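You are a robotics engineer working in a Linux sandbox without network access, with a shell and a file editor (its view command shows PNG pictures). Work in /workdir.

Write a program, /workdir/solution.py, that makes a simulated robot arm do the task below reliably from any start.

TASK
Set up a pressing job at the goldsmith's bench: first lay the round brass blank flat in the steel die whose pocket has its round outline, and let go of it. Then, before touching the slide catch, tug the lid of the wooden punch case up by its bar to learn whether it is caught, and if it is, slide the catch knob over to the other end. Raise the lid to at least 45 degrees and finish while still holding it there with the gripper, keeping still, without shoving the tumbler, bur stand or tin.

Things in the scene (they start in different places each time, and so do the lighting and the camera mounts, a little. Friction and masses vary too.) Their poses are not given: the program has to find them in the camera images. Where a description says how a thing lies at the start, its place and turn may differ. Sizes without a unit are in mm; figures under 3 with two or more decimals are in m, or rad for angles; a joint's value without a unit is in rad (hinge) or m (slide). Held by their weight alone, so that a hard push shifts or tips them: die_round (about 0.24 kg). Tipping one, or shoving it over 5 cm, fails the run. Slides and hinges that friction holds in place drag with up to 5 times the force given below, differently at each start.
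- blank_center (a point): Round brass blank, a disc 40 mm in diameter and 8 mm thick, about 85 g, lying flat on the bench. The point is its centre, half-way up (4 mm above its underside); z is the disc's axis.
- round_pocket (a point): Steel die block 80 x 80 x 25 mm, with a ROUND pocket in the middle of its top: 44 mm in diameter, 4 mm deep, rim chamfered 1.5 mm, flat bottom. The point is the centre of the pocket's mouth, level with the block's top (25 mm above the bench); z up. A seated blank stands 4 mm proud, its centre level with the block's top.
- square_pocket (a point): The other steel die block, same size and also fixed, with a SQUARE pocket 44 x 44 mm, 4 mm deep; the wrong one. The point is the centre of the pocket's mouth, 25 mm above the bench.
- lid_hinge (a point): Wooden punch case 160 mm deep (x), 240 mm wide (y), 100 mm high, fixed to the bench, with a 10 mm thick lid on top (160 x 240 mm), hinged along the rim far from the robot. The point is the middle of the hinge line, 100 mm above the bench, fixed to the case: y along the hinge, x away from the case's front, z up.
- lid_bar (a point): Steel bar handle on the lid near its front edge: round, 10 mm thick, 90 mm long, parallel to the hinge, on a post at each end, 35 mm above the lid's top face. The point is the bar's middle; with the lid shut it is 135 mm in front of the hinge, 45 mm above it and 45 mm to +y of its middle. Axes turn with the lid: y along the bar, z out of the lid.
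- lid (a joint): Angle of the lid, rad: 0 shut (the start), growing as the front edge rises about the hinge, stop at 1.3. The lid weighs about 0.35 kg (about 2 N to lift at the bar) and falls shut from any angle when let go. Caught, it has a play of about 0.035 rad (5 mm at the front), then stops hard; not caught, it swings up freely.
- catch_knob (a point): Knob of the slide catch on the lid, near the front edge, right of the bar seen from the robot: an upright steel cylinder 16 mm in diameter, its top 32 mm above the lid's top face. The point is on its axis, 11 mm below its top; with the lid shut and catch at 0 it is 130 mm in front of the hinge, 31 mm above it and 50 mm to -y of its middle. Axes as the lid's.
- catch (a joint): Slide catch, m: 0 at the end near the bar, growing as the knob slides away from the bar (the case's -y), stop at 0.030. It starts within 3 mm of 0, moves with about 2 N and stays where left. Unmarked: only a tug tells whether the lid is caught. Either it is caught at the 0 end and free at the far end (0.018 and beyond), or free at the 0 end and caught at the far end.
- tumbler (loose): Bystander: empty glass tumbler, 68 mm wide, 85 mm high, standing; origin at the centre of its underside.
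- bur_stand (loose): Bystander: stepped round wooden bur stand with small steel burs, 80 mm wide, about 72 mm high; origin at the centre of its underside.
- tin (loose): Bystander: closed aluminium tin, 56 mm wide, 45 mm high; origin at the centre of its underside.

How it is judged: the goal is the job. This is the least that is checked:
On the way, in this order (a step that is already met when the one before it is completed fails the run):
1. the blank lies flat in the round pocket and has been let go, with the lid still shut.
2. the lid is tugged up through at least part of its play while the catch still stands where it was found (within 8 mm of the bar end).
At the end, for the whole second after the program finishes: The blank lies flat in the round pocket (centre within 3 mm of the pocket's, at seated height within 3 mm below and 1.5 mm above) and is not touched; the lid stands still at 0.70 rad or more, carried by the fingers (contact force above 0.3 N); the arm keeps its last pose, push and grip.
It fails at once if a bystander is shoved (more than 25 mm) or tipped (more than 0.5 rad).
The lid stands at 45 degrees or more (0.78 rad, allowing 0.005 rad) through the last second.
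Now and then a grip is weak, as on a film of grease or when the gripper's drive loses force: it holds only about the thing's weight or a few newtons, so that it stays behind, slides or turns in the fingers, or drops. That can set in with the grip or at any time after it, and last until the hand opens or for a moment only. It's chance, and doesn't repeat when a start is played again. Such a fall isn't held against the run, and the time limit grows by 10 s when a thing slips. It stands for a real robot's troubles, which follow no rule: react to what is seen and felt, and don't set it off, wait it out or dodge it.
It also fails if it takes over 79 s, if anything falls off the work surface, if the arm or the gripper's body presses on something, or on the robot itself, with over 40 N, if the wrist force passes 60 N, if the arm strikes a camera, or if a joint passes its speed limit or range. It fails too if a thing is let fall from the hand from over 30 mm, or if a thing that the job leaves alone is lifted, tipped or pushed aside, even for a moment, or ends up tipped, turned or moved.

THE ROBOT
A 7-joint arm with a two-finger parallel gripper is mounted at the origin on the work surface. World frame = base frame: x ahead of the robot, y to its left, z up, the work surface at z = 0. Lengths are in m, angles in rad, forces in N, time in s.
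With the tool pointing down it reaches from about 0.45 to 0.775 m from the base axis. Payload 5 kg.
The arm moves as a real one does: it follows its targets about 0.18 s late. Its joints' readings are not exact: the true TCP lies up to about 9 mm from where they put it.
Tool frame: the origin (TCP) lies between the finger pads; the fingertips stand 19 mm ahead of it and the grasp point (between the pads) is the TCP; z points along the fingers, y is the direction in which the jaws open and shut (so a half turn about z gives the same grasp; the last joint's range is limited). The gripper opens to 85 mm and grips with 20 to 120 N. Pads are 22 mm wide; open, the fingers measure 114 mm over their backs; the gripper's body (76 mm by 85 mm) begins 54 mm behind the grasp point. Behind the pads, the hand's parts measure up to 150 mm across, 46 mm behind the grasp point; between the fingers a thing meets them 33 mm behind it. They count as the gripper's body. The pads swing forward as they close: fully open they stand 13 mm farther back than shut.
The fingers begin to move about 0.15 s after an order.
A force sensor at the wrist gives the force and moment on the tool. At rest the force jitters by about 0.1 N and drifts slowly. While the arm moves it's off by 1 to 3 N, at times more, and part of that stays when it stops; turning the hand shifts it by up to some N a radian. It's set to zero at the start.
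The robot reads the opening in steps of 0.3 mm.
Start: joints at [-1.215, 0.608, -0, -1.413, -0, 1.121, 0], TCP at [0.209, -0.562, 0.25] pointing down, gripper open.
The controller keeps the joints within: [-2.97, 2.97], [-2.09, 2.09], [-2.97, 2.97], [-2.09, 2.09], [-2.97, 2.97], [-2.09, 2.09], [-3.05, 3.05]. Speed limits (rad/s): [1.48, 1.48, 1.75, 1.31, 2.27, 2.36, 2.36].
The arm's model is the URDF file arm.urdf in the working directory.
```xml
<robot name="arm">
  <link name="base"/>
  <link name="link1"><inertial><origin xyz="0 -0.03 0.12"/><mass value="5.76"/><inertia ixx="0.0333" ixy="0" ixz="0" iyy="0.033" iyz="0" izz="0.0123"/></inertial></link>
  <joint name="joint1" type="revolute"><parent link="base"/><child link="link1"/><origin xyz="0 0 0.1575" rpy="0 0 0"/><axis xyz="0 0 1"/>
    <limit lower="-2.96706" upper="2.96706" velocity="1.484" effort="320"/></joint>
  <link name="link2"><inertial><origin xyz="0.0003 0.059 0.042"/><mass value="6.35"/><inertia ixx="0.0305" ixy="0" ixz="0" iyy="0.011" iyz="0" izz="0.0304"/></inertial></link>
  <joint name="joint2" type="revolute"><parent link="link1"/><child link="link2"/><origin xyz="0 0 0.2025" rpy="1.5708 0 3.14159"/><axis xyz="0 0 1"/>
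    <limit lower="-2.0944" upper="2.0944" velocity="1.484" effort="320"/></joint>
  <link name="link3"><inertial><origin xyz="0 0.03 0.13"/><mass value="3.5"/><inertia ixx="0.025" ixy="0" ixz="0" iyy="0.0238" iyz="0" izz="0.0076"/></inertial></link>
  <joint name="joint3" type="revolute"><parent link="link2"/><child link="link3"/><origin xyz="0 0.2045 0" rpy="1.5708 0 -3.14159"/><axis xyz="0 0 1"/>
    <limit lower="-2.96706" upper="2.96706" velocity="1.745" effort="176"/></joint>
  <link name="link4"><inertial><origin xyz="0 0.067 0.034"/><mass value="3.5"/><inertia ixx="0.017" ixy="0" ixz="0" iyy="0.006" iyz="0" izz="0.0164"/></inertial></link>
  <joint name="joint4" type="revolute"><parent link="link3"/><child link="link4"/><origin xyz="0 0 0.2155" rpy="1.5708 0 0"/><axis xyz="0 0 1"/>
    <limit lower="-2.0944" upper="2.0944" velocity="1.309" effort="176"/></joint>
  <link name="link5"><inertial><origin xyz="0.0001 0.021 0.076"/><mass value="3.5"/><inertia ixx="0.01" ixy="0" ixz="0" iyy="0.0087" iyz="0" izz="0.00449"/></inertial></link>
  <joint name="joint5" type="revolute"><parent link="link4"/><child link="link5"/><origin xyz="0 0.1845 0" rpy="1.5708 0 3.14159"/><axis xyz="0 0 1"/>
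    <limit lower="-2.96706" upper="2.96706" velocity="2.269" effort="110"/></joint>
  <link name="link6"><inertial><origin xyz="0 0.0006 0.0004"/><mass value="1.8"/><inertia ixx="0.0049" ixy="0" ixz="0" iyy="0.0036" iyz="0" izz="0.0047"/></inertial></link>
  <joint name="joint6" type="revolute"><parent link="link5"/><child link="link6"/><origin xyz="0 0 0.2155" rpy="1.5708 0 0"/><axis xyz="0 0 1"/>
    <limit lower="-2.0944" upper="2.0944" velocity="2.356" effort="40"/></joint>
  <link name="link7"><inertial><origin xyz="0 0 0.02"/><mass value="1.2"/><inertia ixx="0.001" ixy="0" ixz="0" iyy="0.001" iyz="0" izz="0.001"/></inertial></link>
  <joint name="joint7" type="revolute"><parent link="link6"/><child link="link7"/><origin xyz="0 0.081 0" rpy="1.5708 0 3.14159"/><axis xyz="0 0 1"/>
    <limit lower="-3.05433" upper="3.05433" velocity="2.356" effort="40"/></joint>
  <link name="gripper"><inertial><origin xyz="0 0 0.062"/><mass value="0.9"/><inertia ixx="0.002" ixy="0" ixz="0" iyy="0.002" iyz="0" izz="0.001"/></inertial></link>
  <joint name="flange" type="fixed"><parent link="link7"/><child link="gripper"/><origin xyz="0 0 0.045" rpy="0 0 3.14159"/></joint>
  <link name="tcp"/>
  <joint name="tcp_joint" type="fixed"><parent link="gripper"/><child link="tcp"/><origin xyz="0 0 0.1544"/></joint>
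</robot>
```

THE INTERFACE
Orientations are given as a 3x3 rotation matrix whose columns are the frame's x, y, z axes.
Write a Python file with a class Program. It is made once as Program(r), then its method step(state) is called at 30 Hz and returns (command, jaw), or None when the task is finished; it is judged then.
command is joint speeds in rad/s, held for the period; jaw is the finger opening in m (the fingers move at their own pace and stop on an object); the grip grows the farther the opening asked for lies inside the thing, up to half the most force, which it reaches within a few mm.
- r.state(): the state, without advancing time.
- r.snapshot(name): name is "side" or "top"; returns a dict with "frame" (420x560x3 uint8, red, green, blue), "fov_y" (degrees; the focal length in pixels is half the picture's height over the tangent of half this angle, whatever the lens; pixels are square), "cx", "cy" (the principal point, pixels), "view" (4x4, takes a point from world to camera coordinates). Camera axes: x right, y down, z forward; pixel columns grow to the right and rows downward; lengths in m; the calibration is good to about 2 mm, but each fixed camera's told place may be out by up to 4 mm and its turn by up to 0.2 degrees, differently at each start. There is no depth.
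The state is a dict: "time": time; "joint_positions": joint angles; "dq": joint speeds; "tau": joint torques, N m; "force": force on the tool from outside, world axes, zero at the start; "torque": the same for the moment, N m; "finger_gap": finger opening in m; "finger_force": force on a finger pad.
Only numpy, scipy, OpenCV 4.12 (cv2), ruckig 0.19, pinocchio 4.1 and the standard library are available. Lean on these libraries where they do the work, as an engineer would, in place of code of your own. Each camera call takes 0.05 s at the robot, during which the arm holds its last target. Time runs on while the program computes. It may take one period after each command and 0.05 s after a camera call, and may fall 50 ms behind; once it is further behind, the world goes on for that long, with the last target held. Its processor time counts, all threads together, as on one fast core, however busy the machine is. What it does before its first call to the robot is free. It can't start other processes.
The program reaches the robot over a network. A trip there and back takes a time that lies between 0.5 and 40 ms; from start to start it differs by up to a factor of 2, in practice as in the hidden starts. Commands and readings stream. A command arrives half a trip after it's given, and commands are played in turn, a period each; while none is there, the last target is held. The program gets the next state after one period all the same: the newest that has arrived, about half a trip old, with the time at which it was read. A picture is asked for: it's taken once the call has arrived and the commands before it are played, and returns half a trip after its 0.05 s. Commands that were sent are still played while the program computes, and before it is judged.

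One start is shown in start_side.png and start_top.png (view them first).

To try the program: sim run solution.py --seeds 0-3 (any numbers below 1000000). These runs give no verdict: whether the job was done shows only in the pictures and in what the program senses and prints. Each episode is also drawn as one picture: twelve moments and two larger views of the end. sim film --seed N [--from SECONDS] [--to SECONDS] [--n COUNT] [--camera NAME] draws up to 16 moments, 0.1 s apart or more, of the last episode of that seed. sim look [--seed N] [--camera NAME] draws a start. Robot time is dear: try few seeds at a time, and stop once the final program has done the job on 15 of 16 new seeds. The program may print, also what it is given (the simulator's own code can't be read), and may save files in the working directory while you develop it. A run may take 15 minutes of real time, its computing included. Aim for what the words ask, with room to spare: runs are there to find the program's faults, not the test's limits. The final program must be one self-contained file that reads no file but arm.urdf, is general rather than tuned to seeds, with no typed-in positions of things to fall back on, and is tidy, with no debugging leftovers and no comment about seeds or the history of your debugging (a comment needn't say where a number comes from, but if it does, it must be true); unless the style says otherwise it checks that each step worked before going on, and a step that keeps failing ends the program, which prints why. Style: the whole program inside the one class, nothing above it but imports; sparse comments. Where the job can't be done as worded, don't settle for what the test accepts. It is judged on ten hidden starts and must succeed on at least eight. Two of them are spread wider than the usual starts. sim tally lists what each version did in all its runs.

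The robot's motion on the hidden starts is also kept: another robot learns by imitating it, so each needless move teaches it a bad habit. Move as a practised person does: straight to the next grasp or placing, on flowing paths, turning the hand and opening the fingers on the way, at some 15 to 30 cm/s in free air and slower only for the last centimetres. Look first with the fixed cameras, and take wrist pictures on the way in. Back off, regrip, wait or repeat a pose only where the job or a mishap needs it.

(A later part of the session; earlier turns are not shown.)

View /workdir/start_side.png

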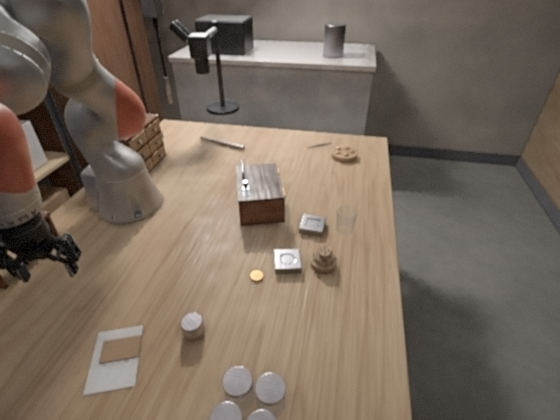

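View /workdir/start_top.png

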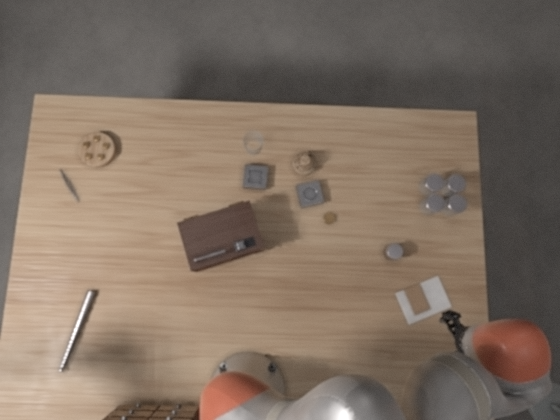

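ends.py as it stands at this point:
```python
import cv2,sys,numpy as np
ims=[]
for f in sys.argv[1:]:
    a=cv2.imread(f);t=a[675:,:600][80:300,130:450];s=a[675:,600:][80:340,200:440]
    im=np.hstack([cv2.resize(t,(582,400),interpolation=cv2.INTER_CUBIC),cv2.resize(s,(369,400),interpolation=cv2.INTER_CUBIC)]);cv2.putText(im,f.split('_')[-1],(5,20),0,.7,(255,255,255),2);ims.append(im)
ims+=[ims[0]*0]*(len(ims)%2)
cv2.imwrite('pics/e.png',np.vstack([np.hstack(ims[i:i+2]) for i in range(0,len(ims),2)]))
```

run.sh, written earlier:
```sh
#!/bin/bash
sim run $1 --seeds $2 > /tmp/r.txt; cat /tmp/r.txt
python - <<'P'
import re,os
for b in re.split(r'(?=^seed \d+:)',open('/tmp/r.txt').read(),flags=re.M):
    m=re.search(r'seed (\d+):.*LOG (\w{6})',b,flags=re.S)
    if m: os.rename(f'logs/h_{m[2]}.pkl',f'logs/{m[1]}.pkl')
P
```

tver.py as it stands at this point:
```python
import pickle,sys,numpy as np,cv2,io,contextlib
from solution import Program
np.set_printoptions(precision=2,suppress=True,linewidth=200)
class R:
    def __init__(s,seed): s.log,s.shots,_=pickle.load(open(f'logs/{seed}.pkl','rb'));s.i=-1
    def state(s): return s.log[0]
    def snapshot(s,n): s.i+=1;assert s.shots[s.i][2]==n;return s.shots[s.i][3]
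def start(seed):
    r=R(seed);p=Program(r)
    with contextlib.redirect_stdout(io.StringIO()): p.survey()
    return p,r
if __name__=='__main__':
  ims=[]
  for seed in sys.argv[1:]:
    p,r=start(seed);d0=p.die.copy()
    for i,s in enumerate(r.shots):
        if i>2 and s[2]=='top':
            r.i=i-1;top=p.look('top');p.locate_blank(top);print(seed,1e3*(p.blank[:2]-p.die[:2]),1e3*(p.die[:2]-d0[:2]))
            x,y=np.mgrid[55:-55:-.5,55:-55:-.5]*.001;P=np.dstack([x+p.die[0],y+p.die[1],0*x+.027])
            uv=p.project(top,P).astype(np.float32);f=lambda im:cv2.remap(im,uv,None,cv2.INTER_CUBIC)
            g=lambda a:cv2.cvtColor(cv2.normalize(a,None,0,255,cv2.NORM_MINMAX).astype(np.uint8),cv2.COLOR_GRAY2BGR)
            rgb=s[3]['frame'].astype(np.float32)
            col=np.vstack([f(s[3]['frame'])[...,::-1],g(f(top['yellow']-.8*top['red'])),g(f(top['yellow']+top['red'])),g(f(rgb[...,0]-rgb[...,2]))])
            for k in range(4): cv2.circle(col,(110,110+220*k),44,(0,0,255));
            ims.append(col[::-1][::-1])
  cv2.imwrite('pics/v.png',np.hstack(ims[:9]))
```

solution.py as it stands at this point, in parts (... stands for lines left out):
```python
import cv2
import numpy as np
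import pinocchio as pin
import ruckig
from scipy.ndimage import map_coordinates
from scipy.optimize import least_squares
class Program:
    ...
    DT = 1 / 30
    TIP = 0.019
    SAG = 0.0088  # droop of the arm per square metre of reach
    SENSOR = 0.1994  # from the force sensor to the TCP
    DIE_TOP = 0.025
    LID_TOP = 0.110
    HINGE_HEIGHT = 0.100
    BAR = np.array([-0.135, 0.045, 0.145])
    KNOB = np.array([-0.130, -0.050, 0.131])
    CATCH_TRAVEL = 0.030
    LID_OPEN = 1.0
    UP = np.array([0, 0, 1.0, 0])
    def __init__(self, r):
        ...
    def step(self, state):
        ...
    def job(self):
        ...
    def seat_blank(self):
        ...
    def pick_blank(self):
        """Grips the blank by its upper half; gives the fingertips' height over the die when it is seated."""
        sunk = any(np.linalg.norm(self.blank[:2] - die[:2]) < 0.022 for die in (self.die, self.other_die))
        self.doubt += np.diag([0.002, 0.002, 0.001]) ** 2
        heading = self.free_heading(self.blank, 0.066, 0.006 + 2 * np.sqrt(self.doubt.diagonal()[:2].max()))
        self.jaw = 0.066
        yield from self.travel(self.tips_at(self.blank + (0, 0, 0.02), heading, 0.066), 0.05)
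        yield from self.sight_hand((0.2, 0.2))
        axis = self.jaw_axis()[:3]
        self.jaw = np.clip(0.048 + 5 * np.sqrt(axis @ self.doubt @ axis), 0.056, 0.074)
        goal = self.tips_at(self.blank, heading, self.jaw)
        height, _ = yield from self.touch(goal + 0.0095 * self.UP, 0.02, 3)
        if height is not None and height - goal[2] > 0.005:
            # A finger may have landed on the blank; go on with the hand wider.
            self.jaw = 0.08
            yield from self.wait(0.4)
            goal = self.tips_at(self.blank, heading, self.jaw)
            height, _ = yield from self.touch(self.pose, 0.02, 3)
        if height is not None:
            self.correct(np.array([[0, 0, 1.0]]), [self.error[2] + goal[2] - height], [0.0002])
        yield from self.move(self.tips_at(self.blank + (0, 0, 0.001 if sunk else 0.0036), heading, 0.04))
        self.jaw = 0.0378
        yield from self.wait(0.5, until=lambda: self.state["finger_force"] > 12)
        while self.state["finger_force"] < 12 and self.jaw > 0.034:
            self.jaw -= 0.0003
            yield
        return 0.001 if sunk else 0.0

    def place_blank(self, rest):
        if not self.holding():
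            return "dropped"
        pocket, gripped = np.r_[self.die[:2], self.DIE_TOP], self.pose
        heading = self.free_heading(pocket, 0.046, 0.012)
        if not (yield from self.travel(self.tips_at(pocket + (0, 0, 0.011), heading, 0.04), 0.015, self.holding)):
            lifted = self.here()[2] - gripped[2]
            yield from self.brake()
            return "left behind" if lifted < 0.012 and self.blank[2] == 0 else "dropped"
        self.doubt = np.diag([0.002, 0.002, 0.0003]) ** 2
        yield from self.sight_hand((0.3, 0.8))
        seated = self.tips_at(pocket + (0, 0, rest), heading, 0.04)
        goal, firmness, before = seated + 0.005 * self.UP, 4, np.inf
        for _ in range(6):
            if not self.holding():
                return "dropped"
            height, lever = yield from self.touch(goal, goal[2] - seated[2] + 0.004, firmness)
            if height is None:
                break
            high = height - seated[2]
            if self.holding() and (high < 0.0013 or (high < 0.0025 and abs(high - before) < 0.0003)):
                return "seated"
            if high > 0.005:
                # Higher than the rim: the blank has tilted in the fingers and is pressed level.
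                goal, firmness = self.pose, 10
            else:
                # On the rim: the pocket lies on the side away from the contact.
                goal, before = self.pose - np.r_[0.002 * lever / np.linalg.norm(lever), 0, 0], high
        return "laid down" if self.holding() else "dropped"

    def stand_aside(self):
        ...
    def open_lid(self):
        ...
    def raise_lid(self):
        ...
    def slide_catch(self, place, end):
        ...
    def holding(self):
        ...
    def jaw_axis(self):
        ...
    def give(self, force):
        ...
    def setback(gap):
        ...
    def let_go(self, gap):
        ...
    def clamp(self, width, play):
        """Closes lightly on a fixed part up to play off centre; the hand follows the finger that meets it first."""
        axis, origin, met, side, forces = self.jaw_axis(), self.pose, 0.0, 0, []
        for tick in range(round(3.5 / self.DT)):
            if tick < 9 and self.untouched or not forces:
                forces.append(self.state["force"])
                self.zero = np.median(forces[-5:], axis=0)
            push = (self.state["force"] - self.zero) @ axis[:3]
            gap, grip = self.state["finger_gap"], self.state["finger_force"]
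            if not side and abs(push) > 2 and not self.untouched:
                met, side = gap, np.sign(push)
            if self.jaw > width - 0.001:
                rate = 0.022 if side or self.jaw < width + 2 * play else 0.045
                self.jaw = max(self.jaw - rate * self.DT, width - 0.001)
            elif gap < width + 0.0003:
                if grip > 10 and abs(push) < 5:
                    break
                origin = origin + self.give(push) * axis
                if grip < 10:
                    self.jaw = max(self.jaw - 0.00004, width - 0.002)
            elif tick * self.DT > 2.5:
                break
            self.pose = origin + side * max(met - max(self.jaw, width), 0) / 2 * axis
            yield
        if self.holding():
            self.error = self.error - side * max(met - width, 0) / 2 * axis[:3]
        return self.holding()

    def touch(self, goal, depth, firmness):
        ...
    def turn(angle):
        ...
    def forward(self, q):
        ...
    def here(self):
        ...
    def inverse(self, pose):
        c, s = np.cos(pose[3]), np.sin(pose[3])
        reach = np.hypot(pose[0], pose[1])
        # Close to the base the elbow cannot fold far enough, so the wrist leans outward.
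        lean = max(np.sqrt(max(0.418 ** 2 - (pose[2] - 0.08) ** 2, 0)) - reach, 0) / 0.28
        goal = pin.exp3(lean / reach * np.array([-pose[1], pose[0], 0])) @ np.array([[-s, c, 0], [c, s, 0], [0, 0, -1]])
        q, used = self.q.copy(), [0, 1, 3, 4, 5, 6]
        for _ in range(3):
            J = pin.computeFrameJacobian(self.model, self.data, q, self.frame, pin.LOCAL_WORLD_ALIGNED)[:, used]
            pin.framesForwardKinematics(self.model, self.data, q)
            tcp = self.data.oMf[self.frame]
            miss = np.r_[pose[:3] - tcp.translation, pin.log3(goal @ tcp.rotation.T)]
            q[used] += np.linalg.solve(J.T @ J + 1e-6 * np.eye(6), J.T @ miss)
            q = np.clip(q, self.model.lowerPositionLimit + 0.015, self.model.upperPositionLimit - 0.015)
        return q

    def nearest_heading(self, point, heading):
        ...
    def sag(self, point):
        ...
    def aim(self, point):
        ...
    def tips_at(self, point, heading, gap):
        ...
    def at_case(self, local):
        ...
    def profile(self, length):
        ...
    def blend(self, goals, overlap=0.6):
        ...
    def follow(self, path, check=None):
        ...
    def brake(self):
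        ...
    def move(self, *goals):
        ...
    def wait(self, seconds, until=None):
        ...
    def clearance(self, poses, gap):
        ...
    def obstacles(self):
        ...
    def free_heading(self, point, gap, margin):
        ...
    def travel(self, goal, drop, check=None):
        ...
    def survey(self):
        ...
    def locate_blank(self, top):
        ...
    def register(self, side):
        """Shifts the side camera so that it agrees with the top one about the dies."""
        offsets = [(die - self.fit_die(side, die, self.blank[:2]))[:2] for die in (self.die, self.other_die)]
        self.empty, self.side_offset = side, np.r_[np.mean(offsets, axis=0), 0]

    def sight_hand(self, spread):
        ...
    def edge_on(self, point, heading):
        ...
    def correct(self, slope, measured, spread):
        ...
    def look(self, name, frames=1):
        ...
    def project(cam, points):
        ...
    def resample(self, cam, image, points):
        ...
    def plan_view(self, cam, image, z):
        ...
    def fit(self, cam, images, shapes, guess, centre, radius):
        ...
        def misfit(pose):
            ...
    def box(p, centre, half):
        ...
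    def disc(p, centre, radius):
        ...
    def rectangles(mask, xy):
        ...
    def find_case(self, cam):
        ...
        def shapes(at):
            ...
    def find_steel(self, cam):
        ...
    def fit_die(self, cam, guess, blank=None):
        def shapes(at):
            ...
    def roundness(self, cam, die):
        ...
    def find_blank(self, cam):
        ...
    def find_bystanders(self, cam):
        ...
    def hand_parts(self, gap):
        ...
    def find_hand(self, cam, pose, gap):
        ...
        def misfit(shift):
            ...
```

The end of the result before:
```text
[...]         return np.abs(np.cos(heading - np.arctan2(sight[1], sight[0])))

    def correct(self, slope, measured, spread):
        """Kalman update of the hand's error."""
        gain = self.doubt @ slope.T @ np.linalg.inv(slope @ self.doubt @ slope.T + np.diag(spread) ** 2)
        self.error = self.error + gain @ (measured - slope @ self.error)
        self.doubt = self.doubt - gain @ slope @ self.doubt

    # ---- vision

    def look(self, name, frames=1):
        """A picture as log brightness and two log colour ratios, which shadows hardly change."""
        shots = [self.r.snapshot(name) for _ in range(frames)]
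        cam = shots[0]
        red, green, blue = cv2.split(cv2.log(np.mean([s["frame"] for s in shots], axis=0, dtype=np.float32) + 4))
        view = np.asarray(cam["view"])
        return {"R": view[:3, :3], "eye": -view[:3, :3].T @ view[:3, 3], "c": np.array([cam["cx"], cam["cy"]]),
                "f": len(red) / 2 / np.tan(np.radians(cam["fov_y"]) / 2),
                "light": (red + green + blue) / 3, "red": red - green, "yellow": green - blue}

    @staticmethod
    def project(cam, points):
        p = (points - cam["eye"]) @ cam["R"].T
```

```bash
cd /workdir; python - <<'E'
t=open('solution.py').read()
def rep(a,b):
    global t
    assert t.count(a)==1,(t.count(a),a)
    t=t.replace(a,b)
rep("""        self.jaw = 0.0378
        yield from self.wait(0.5, until=lambda: self.state["finger_force"] > 12)
        while self.state["finger_force"] < 12 and self.jaw > 0.034:
            self.jaw -= 0.0003
            yield
""","""        for _ in range(2):
            self.jaw = 0.0378
            yield from self.wait(0.55, until=lambda: self.state["finger_force"] > 12)
            while self.state["finger_force"] < 12 and self.jaw > 0.034:
                self.jaw -= 0.0003
                yield
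            if self.state["finger_force"] > 8 or not self.holding():
                break
            print("The grip on the blank is weak; opening the fingers.")
            self.jaw = 0.046
            yield from self.wait(0.4)
""")
rep("if grip > 10 and abs(push) < 5:","if abs(push) < 5 and (grip > 10 or self.jaw <= width - 0.002):")
rep("if tick < 9 and self.untouched or not forces:","if not forces or (tick < 9 and self.untouched):")
rep("""        if self.holding():
            self.error = self.error - side * max(met - width, 0) / 2 * axis[:3]
        return self.holding()""","""        if self.holding():
            self.error = self.error - side * max(met - width, 0) / 2 * axis[:3]
        return self.state["finger_force"] > 8""")
rep("""        goal = pin.exp3(lean / reach * np.array([-pose[1], pose[0], 0])) @ np.array([[-s, c, 0], [c, s, 0], [0, 0, -1]])
""","""        down = np.array([[-s, c, 0], [c, s, 0], [0, 0, -1]])
        goal = pin.exp3(lean / reach * np.array([-pose[1], pose[0], 0])) @ down
""")
rep('''"""Shifts the side camera so that it agrees with the top one about the dies."""''','''"""Keeps a side picture without the hand, and the shift that makes it agree with the top one."""''')
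open('solution.py','w').write(t)
E
md5sum solution.py; sim run solution.py --seeds 200-207 | grep -v drawn; python ends.py pics/film_*_20[0-7].png
```

View /workdir/pics/e.png

```text
9d15c4c06ea0d14b5dddb64c45773747  solution.py
seed 200: ran (25.67 s, 0.2 s of it while the program computed)
  peaks (forces smoothed over 0.04 s; joint_speed as a share of its limit): {'wrist_N': 24.23, 'joint_speed': 0.34}
  printed:
    The blank is in the round pocket, seen 1.8 mm from its centre.
    The lid is caught; sliding the catch over.
    The lid is held at 57 degrees, grip 18 N.
seed 201: ran (27.06 s, 0.16 s of it while the program computed)
  peaks (forces smoothed over 0.04 s; joint_speed as a share of its limit): {'wrist_N': 27.12, 'joint_speed': 0.62}
  printed:
    The blank is in the round pocket, seen 1.2 mm from its centre.
    The lid is caught; sliding the catch over.
    The lid is held at 57 degrees, grip 18 N.
seed 202: ran (19.52 s, 0.26 s of it while the program computed)
  peaks (forces smoothed over 0.04 s; joint_speed as a share of its limit): {'wrist_N': 29.0, 'joint_speed': 0.58}
  printed:
    The blank is in the round pocket, seen 0.3 mm from its centre.
    The lid is held at 57 degrees, grip 17 N.
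seed 203: ran (28.32 s, 0.26 s of it while the program computed)
  peaks (forces smoothed over 0.04 s; joint_speed as a share of its limit): {'wrist_N': 25.52, 'joint_speed': 0.39}
  printed:
    The blank is in the round pocket, seen 3.1 mm from its centre.
    The lid is caught; sliding the catch over.
    The lid is held at 57 degrees, grip 18 N.
seed 204: ran (27.61 s, 0.21 s of it while the program computed)
  peaks (forces smoothed over 0.04 s; joint_speed as a share of its limit): {'wrist_N': 25.89, 'joint_speed': 0.48}
  printed:
    The blank is in the round pocket, seen 2.3 mm from its centre.
    The lid is caught; sliding the catch over.
    The lid is held at 57 degrees, grip 18 N.
seed 205: ran (26.95 s, 0.12 s of it while the program computed)
  peaks (forces smoothed over 0.04 s; joint_speed as a share of its limit): {'wrist_N': 24.03, 'joint_speed': 0.74}
  printed:
    The blank is in the round pocket, seen 1.3 mm from its centre.
    The lid is caught; sliding the catch over.
    The lid is held at 57 degrees, grip 17 N.
seed 206: ran (19.94 s, 0.16 s of it while the program computed)
  peaks (forces smoothed over 0.04 s; joint_speed as a share of its limit): {'wrist_N': 19.9, 'joint_speed': 0.47}
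  printed:
    The blank is in the round pocket, seen 1.7 mm from its centre.
    The lid is held at 57 degrees, grip 17 N.
seed 207: ran (19.74 s, 0.13 s of it while the program computed)
  peaks (forces smoothed over 0.04 s; joint_speed as a share of its limit): {'wrist_N': 21.9, 'joint_speed': 0.65}
  printed:
    The blank is in the round pocket, seen 0.5 mm from its centre.
    The lid is held at 57 degrees, grip 18 N.
8 run
```

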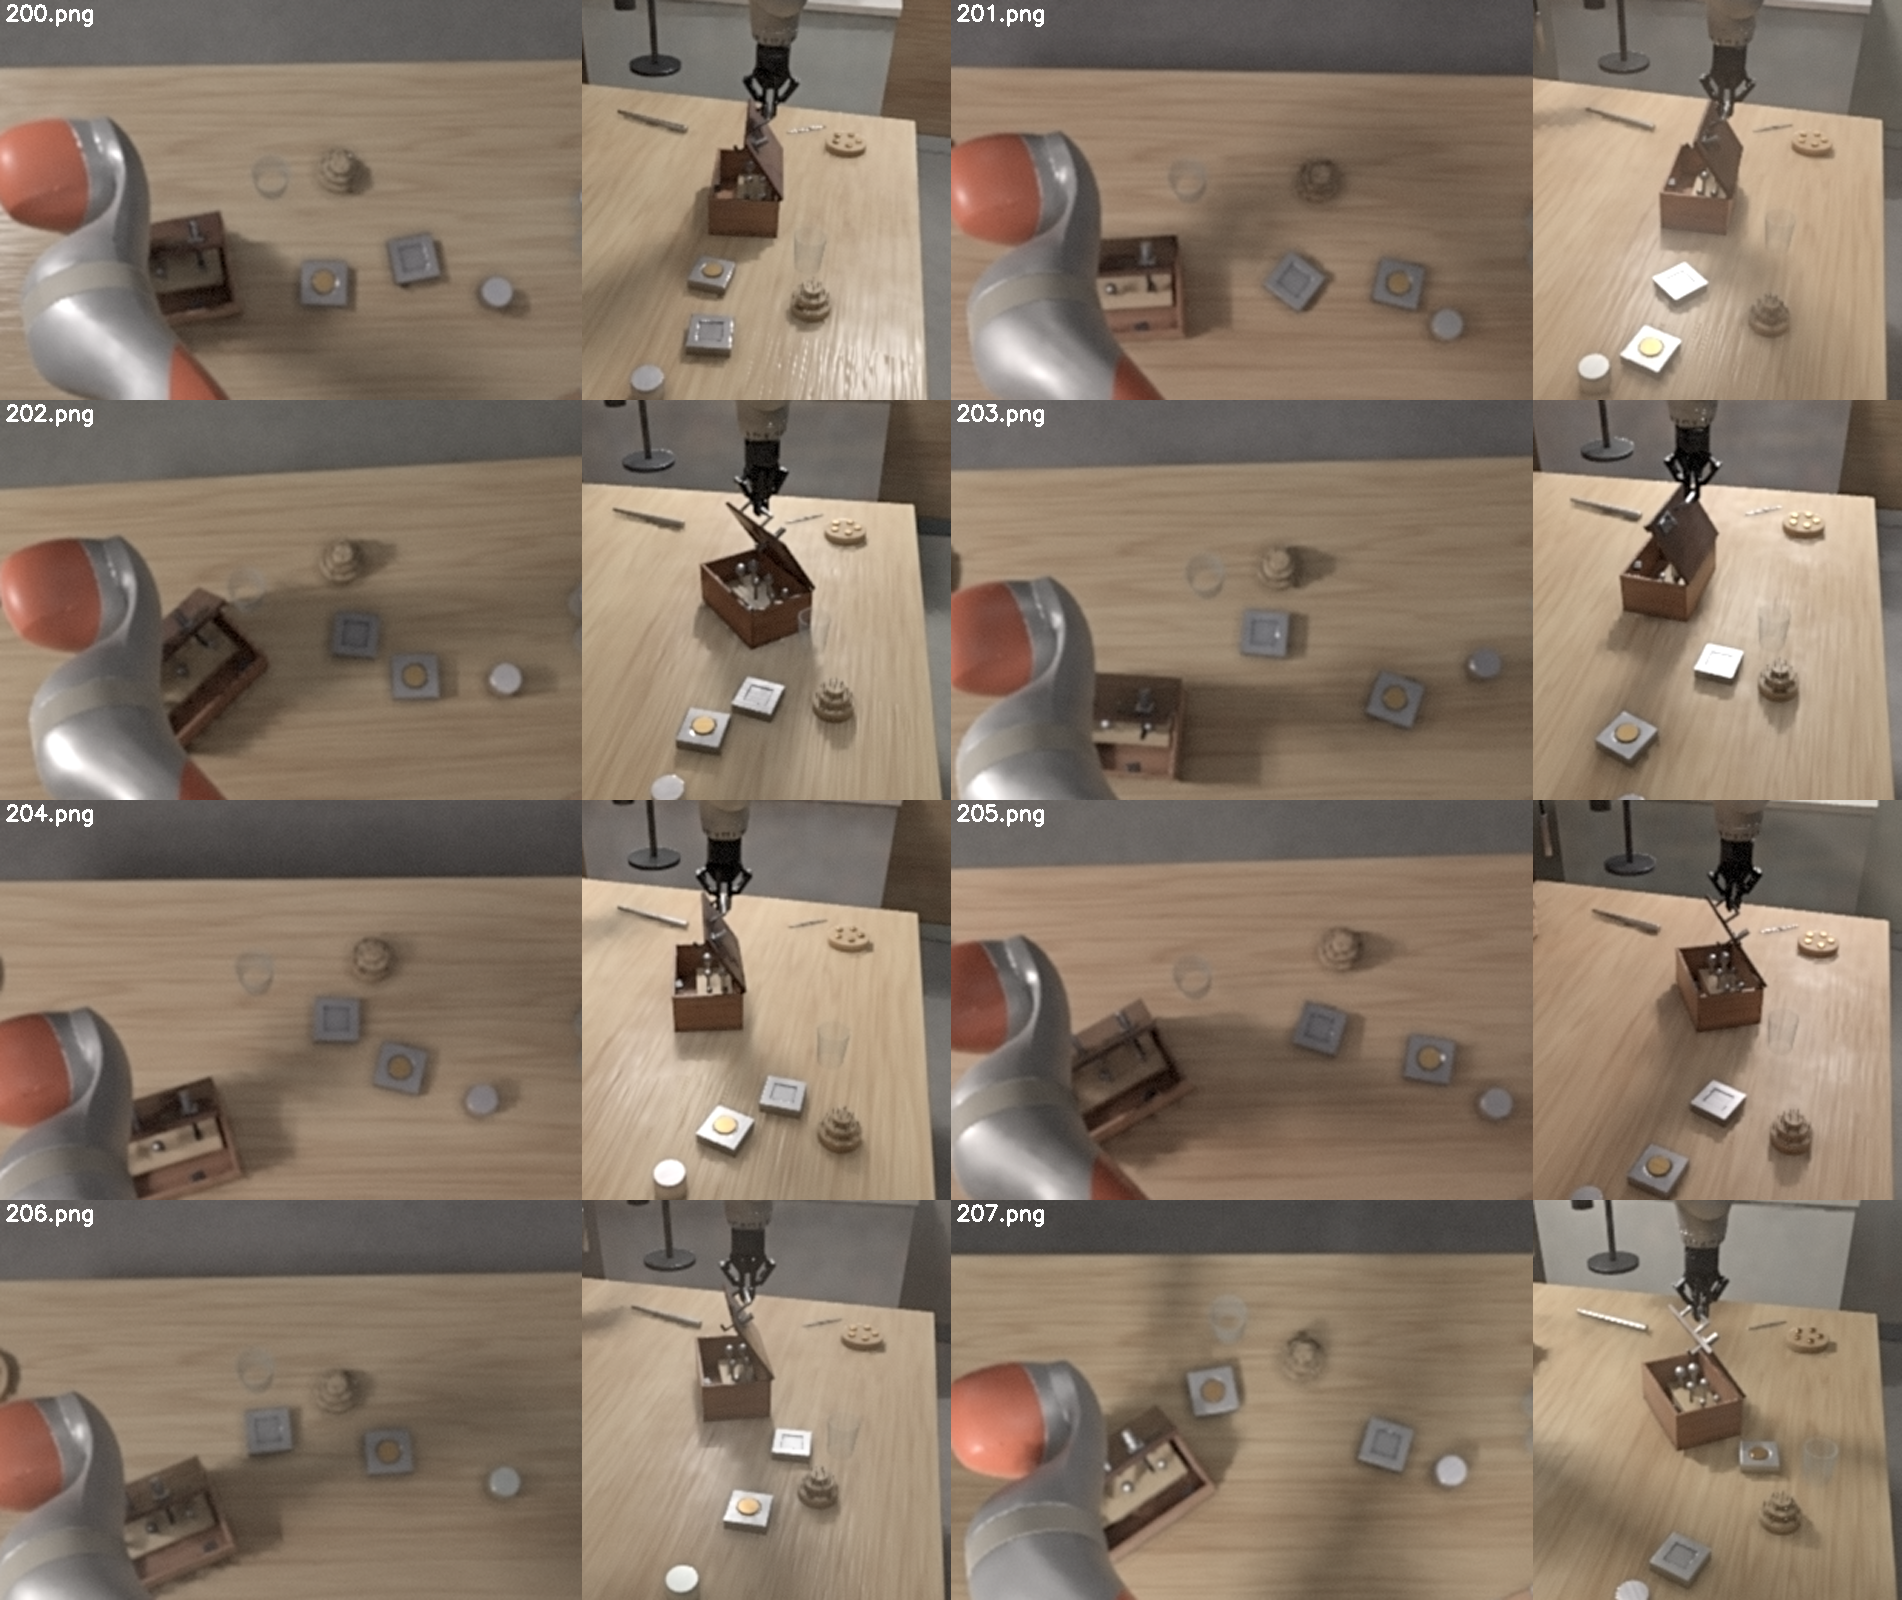

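```bash
cd /workdir; sim run solution.py --seeds 208-215 | grep -v drawn; python ends.py pics/film_*_20[89].png pics/film_*_21[0-5].png; sim tally solution.py; md5sum solution.py
```

View /workdir/pics/e.png

```text
seed 208: ran (21.98 s, 0.23 s of it while the program computed)
  peaks (forces smoothed over 0.04 s; joint_speed as a share of its limit): {'wrist_N': 21.22, 'joint_speed': 0.47}
  printed:
    The blank is in the round pocket, seen 2.7 mm from its centre.
    The lid is held at 57 degrees, grip 17 N.
seed 209: ran (20.77 s, 0.12 s of it while the program computed)
  peaks (forces smoothed over 0.04 s; joint_speed as a share of its limit): {'wrist_N': 25.54, 'joint_speed': 0.44}
  printed:
    The blank is in the round pocket, seen 0.3 mm from its centre.
    The lid is held at 57 degrees, grip 17 N.
seed 210: ran (20.7 s, 0.13 s of it while the program computed)
  peaks (forces smoothed over 0.04 s; joint_speed as a share of its limit): {'wrist_N': 30.27, 'joint_speed': 0.77}
  printed:
    The blank is in the round pocket, seen 0.8 mm from its centre.
    The lid is held at 57 degrees, grip 18 N.
seed 211: ran (27.48 s, 0.16 s of it while the program computed)
  peaks (forces smoothed over 0.04 s; joint_speed as a share of its limit): {'wrist_N': 24.6, 'joint_speed': 0.62}
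  printed:
    The blank is in the round pocket, seen 3.6 mm from its centre.
    The lid is caught; sliding the catch over.
    The lid is held at 57 degrees, grip 17 N.
seed 212: ran (20.08 s, 0.12 s of it while the program computed)
  peaks (forces smoothed over 0.04 s; joint_speed as a share of its limit): {'wrist_N': 18.63, 'joint_speed': 0.52}
  printed:
    The blank is in the round pocket, seen 0.7 mm from its centre.
    The lid is held at 57 degrees, grip 17 N.
seed 213: ran (26.89 s, 0.09 s of it while the program computed)
  peaks (forces smoothed over 0.04 s; joint_speed as a share of its limit): {'wrist_N': 22.13, 'joint_speed': 0.63}
  printed:
    The blank is in the round pocket, seen 2.6 mm from its centre.
    The lid is caught; sliding the catch over.
    The lid is held at 57 degrees, grip 17 N.
seed 214: ran (20.04 s, 0.22 s of it while the program computed)
  peaks (forces smoothed over 0.04 s; joint_speed as a share of its limit): {'wrist_N': 19.88, 'joint_speed': 0.43}
  printed:
    The blank is in the round pocket, seen 1.5 mm from its centre.
    The lid is held at 57 degrees, grip 17 N.
seed 215: ran (26.87 s, 0.12 s of it while the program computed)
  peaks (forces smoothed over 0.04 s; joint_speed as a share of its limit): {'wrist_N': 28.78, 'joint_speed': 0.65}
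  printed:
    The blank is in the round pocket, seen 2.5 mm from its centre.
    The lid is caught; sliding the catch over.
    The lid is held at 57 degrees, grip 18 N.
8 run
versions 1-2: 26 runs
version 3, dev.py: 2 runs, on seeds 1-2; peak wrist force 41 N, highest fall 0 mm, largest shift of a thing to be left alone 0 mm
version 4, dev.py: 3 runs, on seeds 0-2; peak wrist force 30 N, highest fall 0 mm, largest shift of a thing to be left alone 0 mm
version 5, dev.py: 6 runs, on seeds 3-8; peak wrist force 24 N, highest fall 0 mm, largest shift of a thing to be left alone 0 mm
version 6, f1.py: 2 runs, on seeds 9-10; peak wrist force 63 N, highest fall 24 mm, largest shift of a thing to be left alone 0 mm
version 7, f2.py: 1 runs, on seeds 5; peak wrist force 24 N, highest fall 0 mm, largest shift of a thing to be left alone 0 mm
version 8, f1.py: 1 runs, on seeds 9; peak wrist force 24 N, highest fall 10 mm, largest shift of a thing to be left alone 0 mm
version 9, f2.py: 1 runs, on seeds 10; peak wrist force 30 N, highest fall 0 mm, largest shift of a thing to be left alone 0 mm
version 10, f3.py: 2 runs, on seeds 11-12; peak wrist force 21 N, highest fall 8 mm, largest shift of a thing to be left alone 0 mm
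version 11, f3.py: 1 runs, on seeds 13; peak wrist force 23 N, highest fall 22 mm, largest shift of a thing to be left alone 0 mm
version 12, solution.py: 6 runs, on seeds 100-105; peak wrist force 27 N, highest fall 0 mm, largest shift of a thing to be left alone 0 mm
version 13, f3.py: 2 runs, on seeds 13-14; peak wrist force 29 N, highest fall 9 mm, largest shift of a thing to be left alone 0 mm
version 14, solution.py as it stands: 16 runs, on seeds 200-215; peak wrist force 30 N, highest fall 0 mm, largest shift of a thing to be left alone 0 mm
9d15c4c06ea0d14b5dddb64c45773747  solution.py
```

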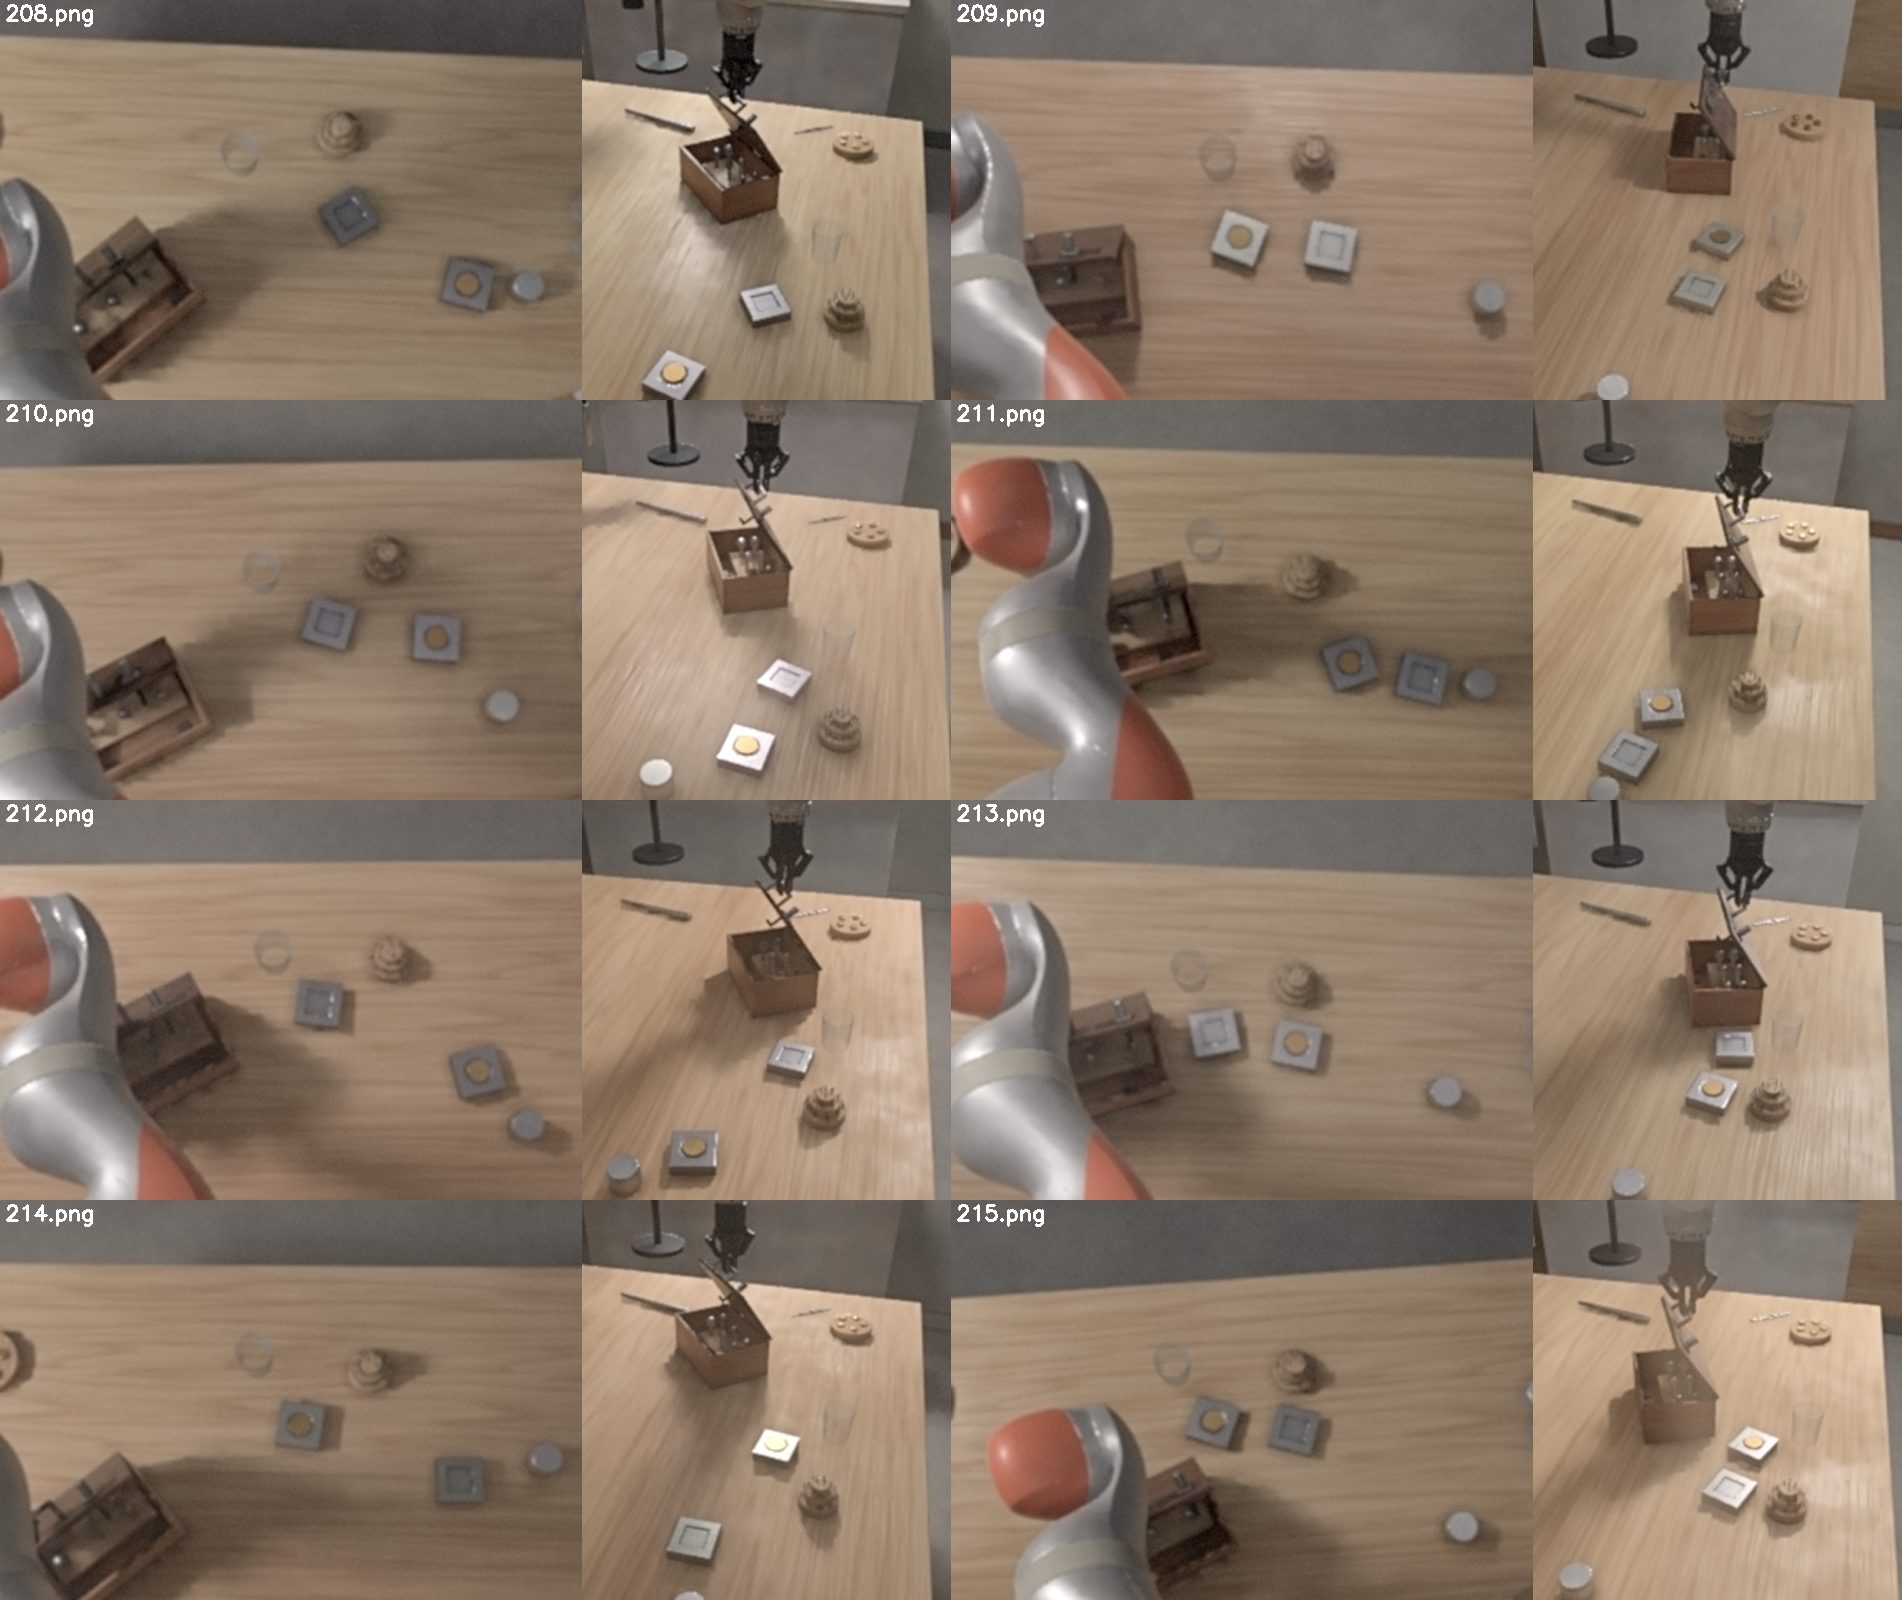

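```bash
cd /workdir; (sed 's/^            high = height - seated\[2\]$/&; print("#high", round(1e3*high,2), (1e3*lever).round(0))/' solution.py; cat logger.py) > dev.py; ./run.sh dev.py 203 | grep -v drawn; ./run.sh dev.py 211 | grep -v drawn; sed -i 's/(0,0,255));$/(0,0,255)) if k else None/' tver.py; python tver.py 203 211; python -c "
import cv2;a=cv2.imread('pics/v.png')[:440];cv2.imwrite('pics/v.png',cv2.resize(a,None,fx=2,fy=2))"
```

View /workdir/pics/v.png

```text
seed 203: ran (27.95 s, 0.09 s of it while the program computed)
  peaks (forces smoothed over 0.04 s; joint_speed as a share of its limit): {'wrist_N': 25.62, 'joint_speed': 0.39}
  printed:
    #high 0.17 [17. 16.]
    The blank is in the round pocket, seen 3.2 mm from its centre.
    The lid is caught; sliding the catch over.
    The lid is held at 57 degrees, grip 18 N.
    LOG 10129d
1 run
seed 211: ran (27.42 s, 0.09 s of it while the program computed)
  peaks (forces smoothed over 0.04 s; joint_speed as a share of its limit): {'wrist_N': 24.68, 'joint_speed': 0.63}
  printed:
    #high 1.59 [-2. 14.]
    #high 0.11 [19.  7.]
    The blank is in the round pocket, seen 3.7 mm from its centre.
    The lid is caught; sliding the catch over.
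    The lid is held at 57 degrees, grip 17 N.
    LOG 3d587e
1 run
203 [2.09 2.42] [-0.73 -0.44]
211 [-1.24  3.51] [ 0.91 -0.67]
```

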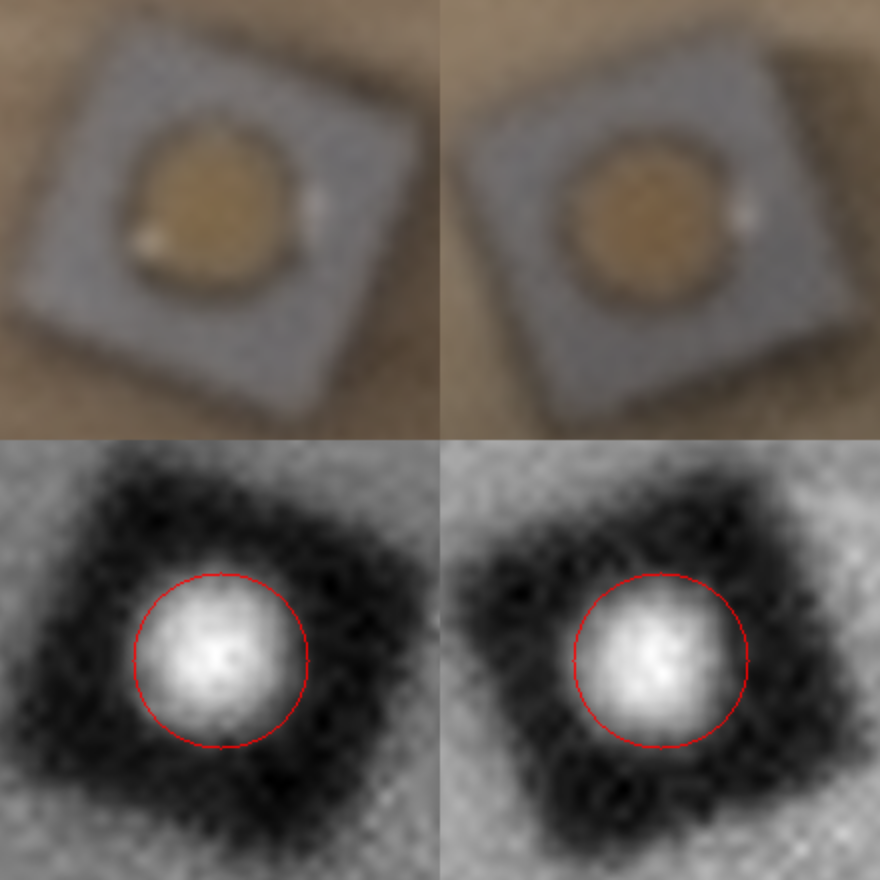

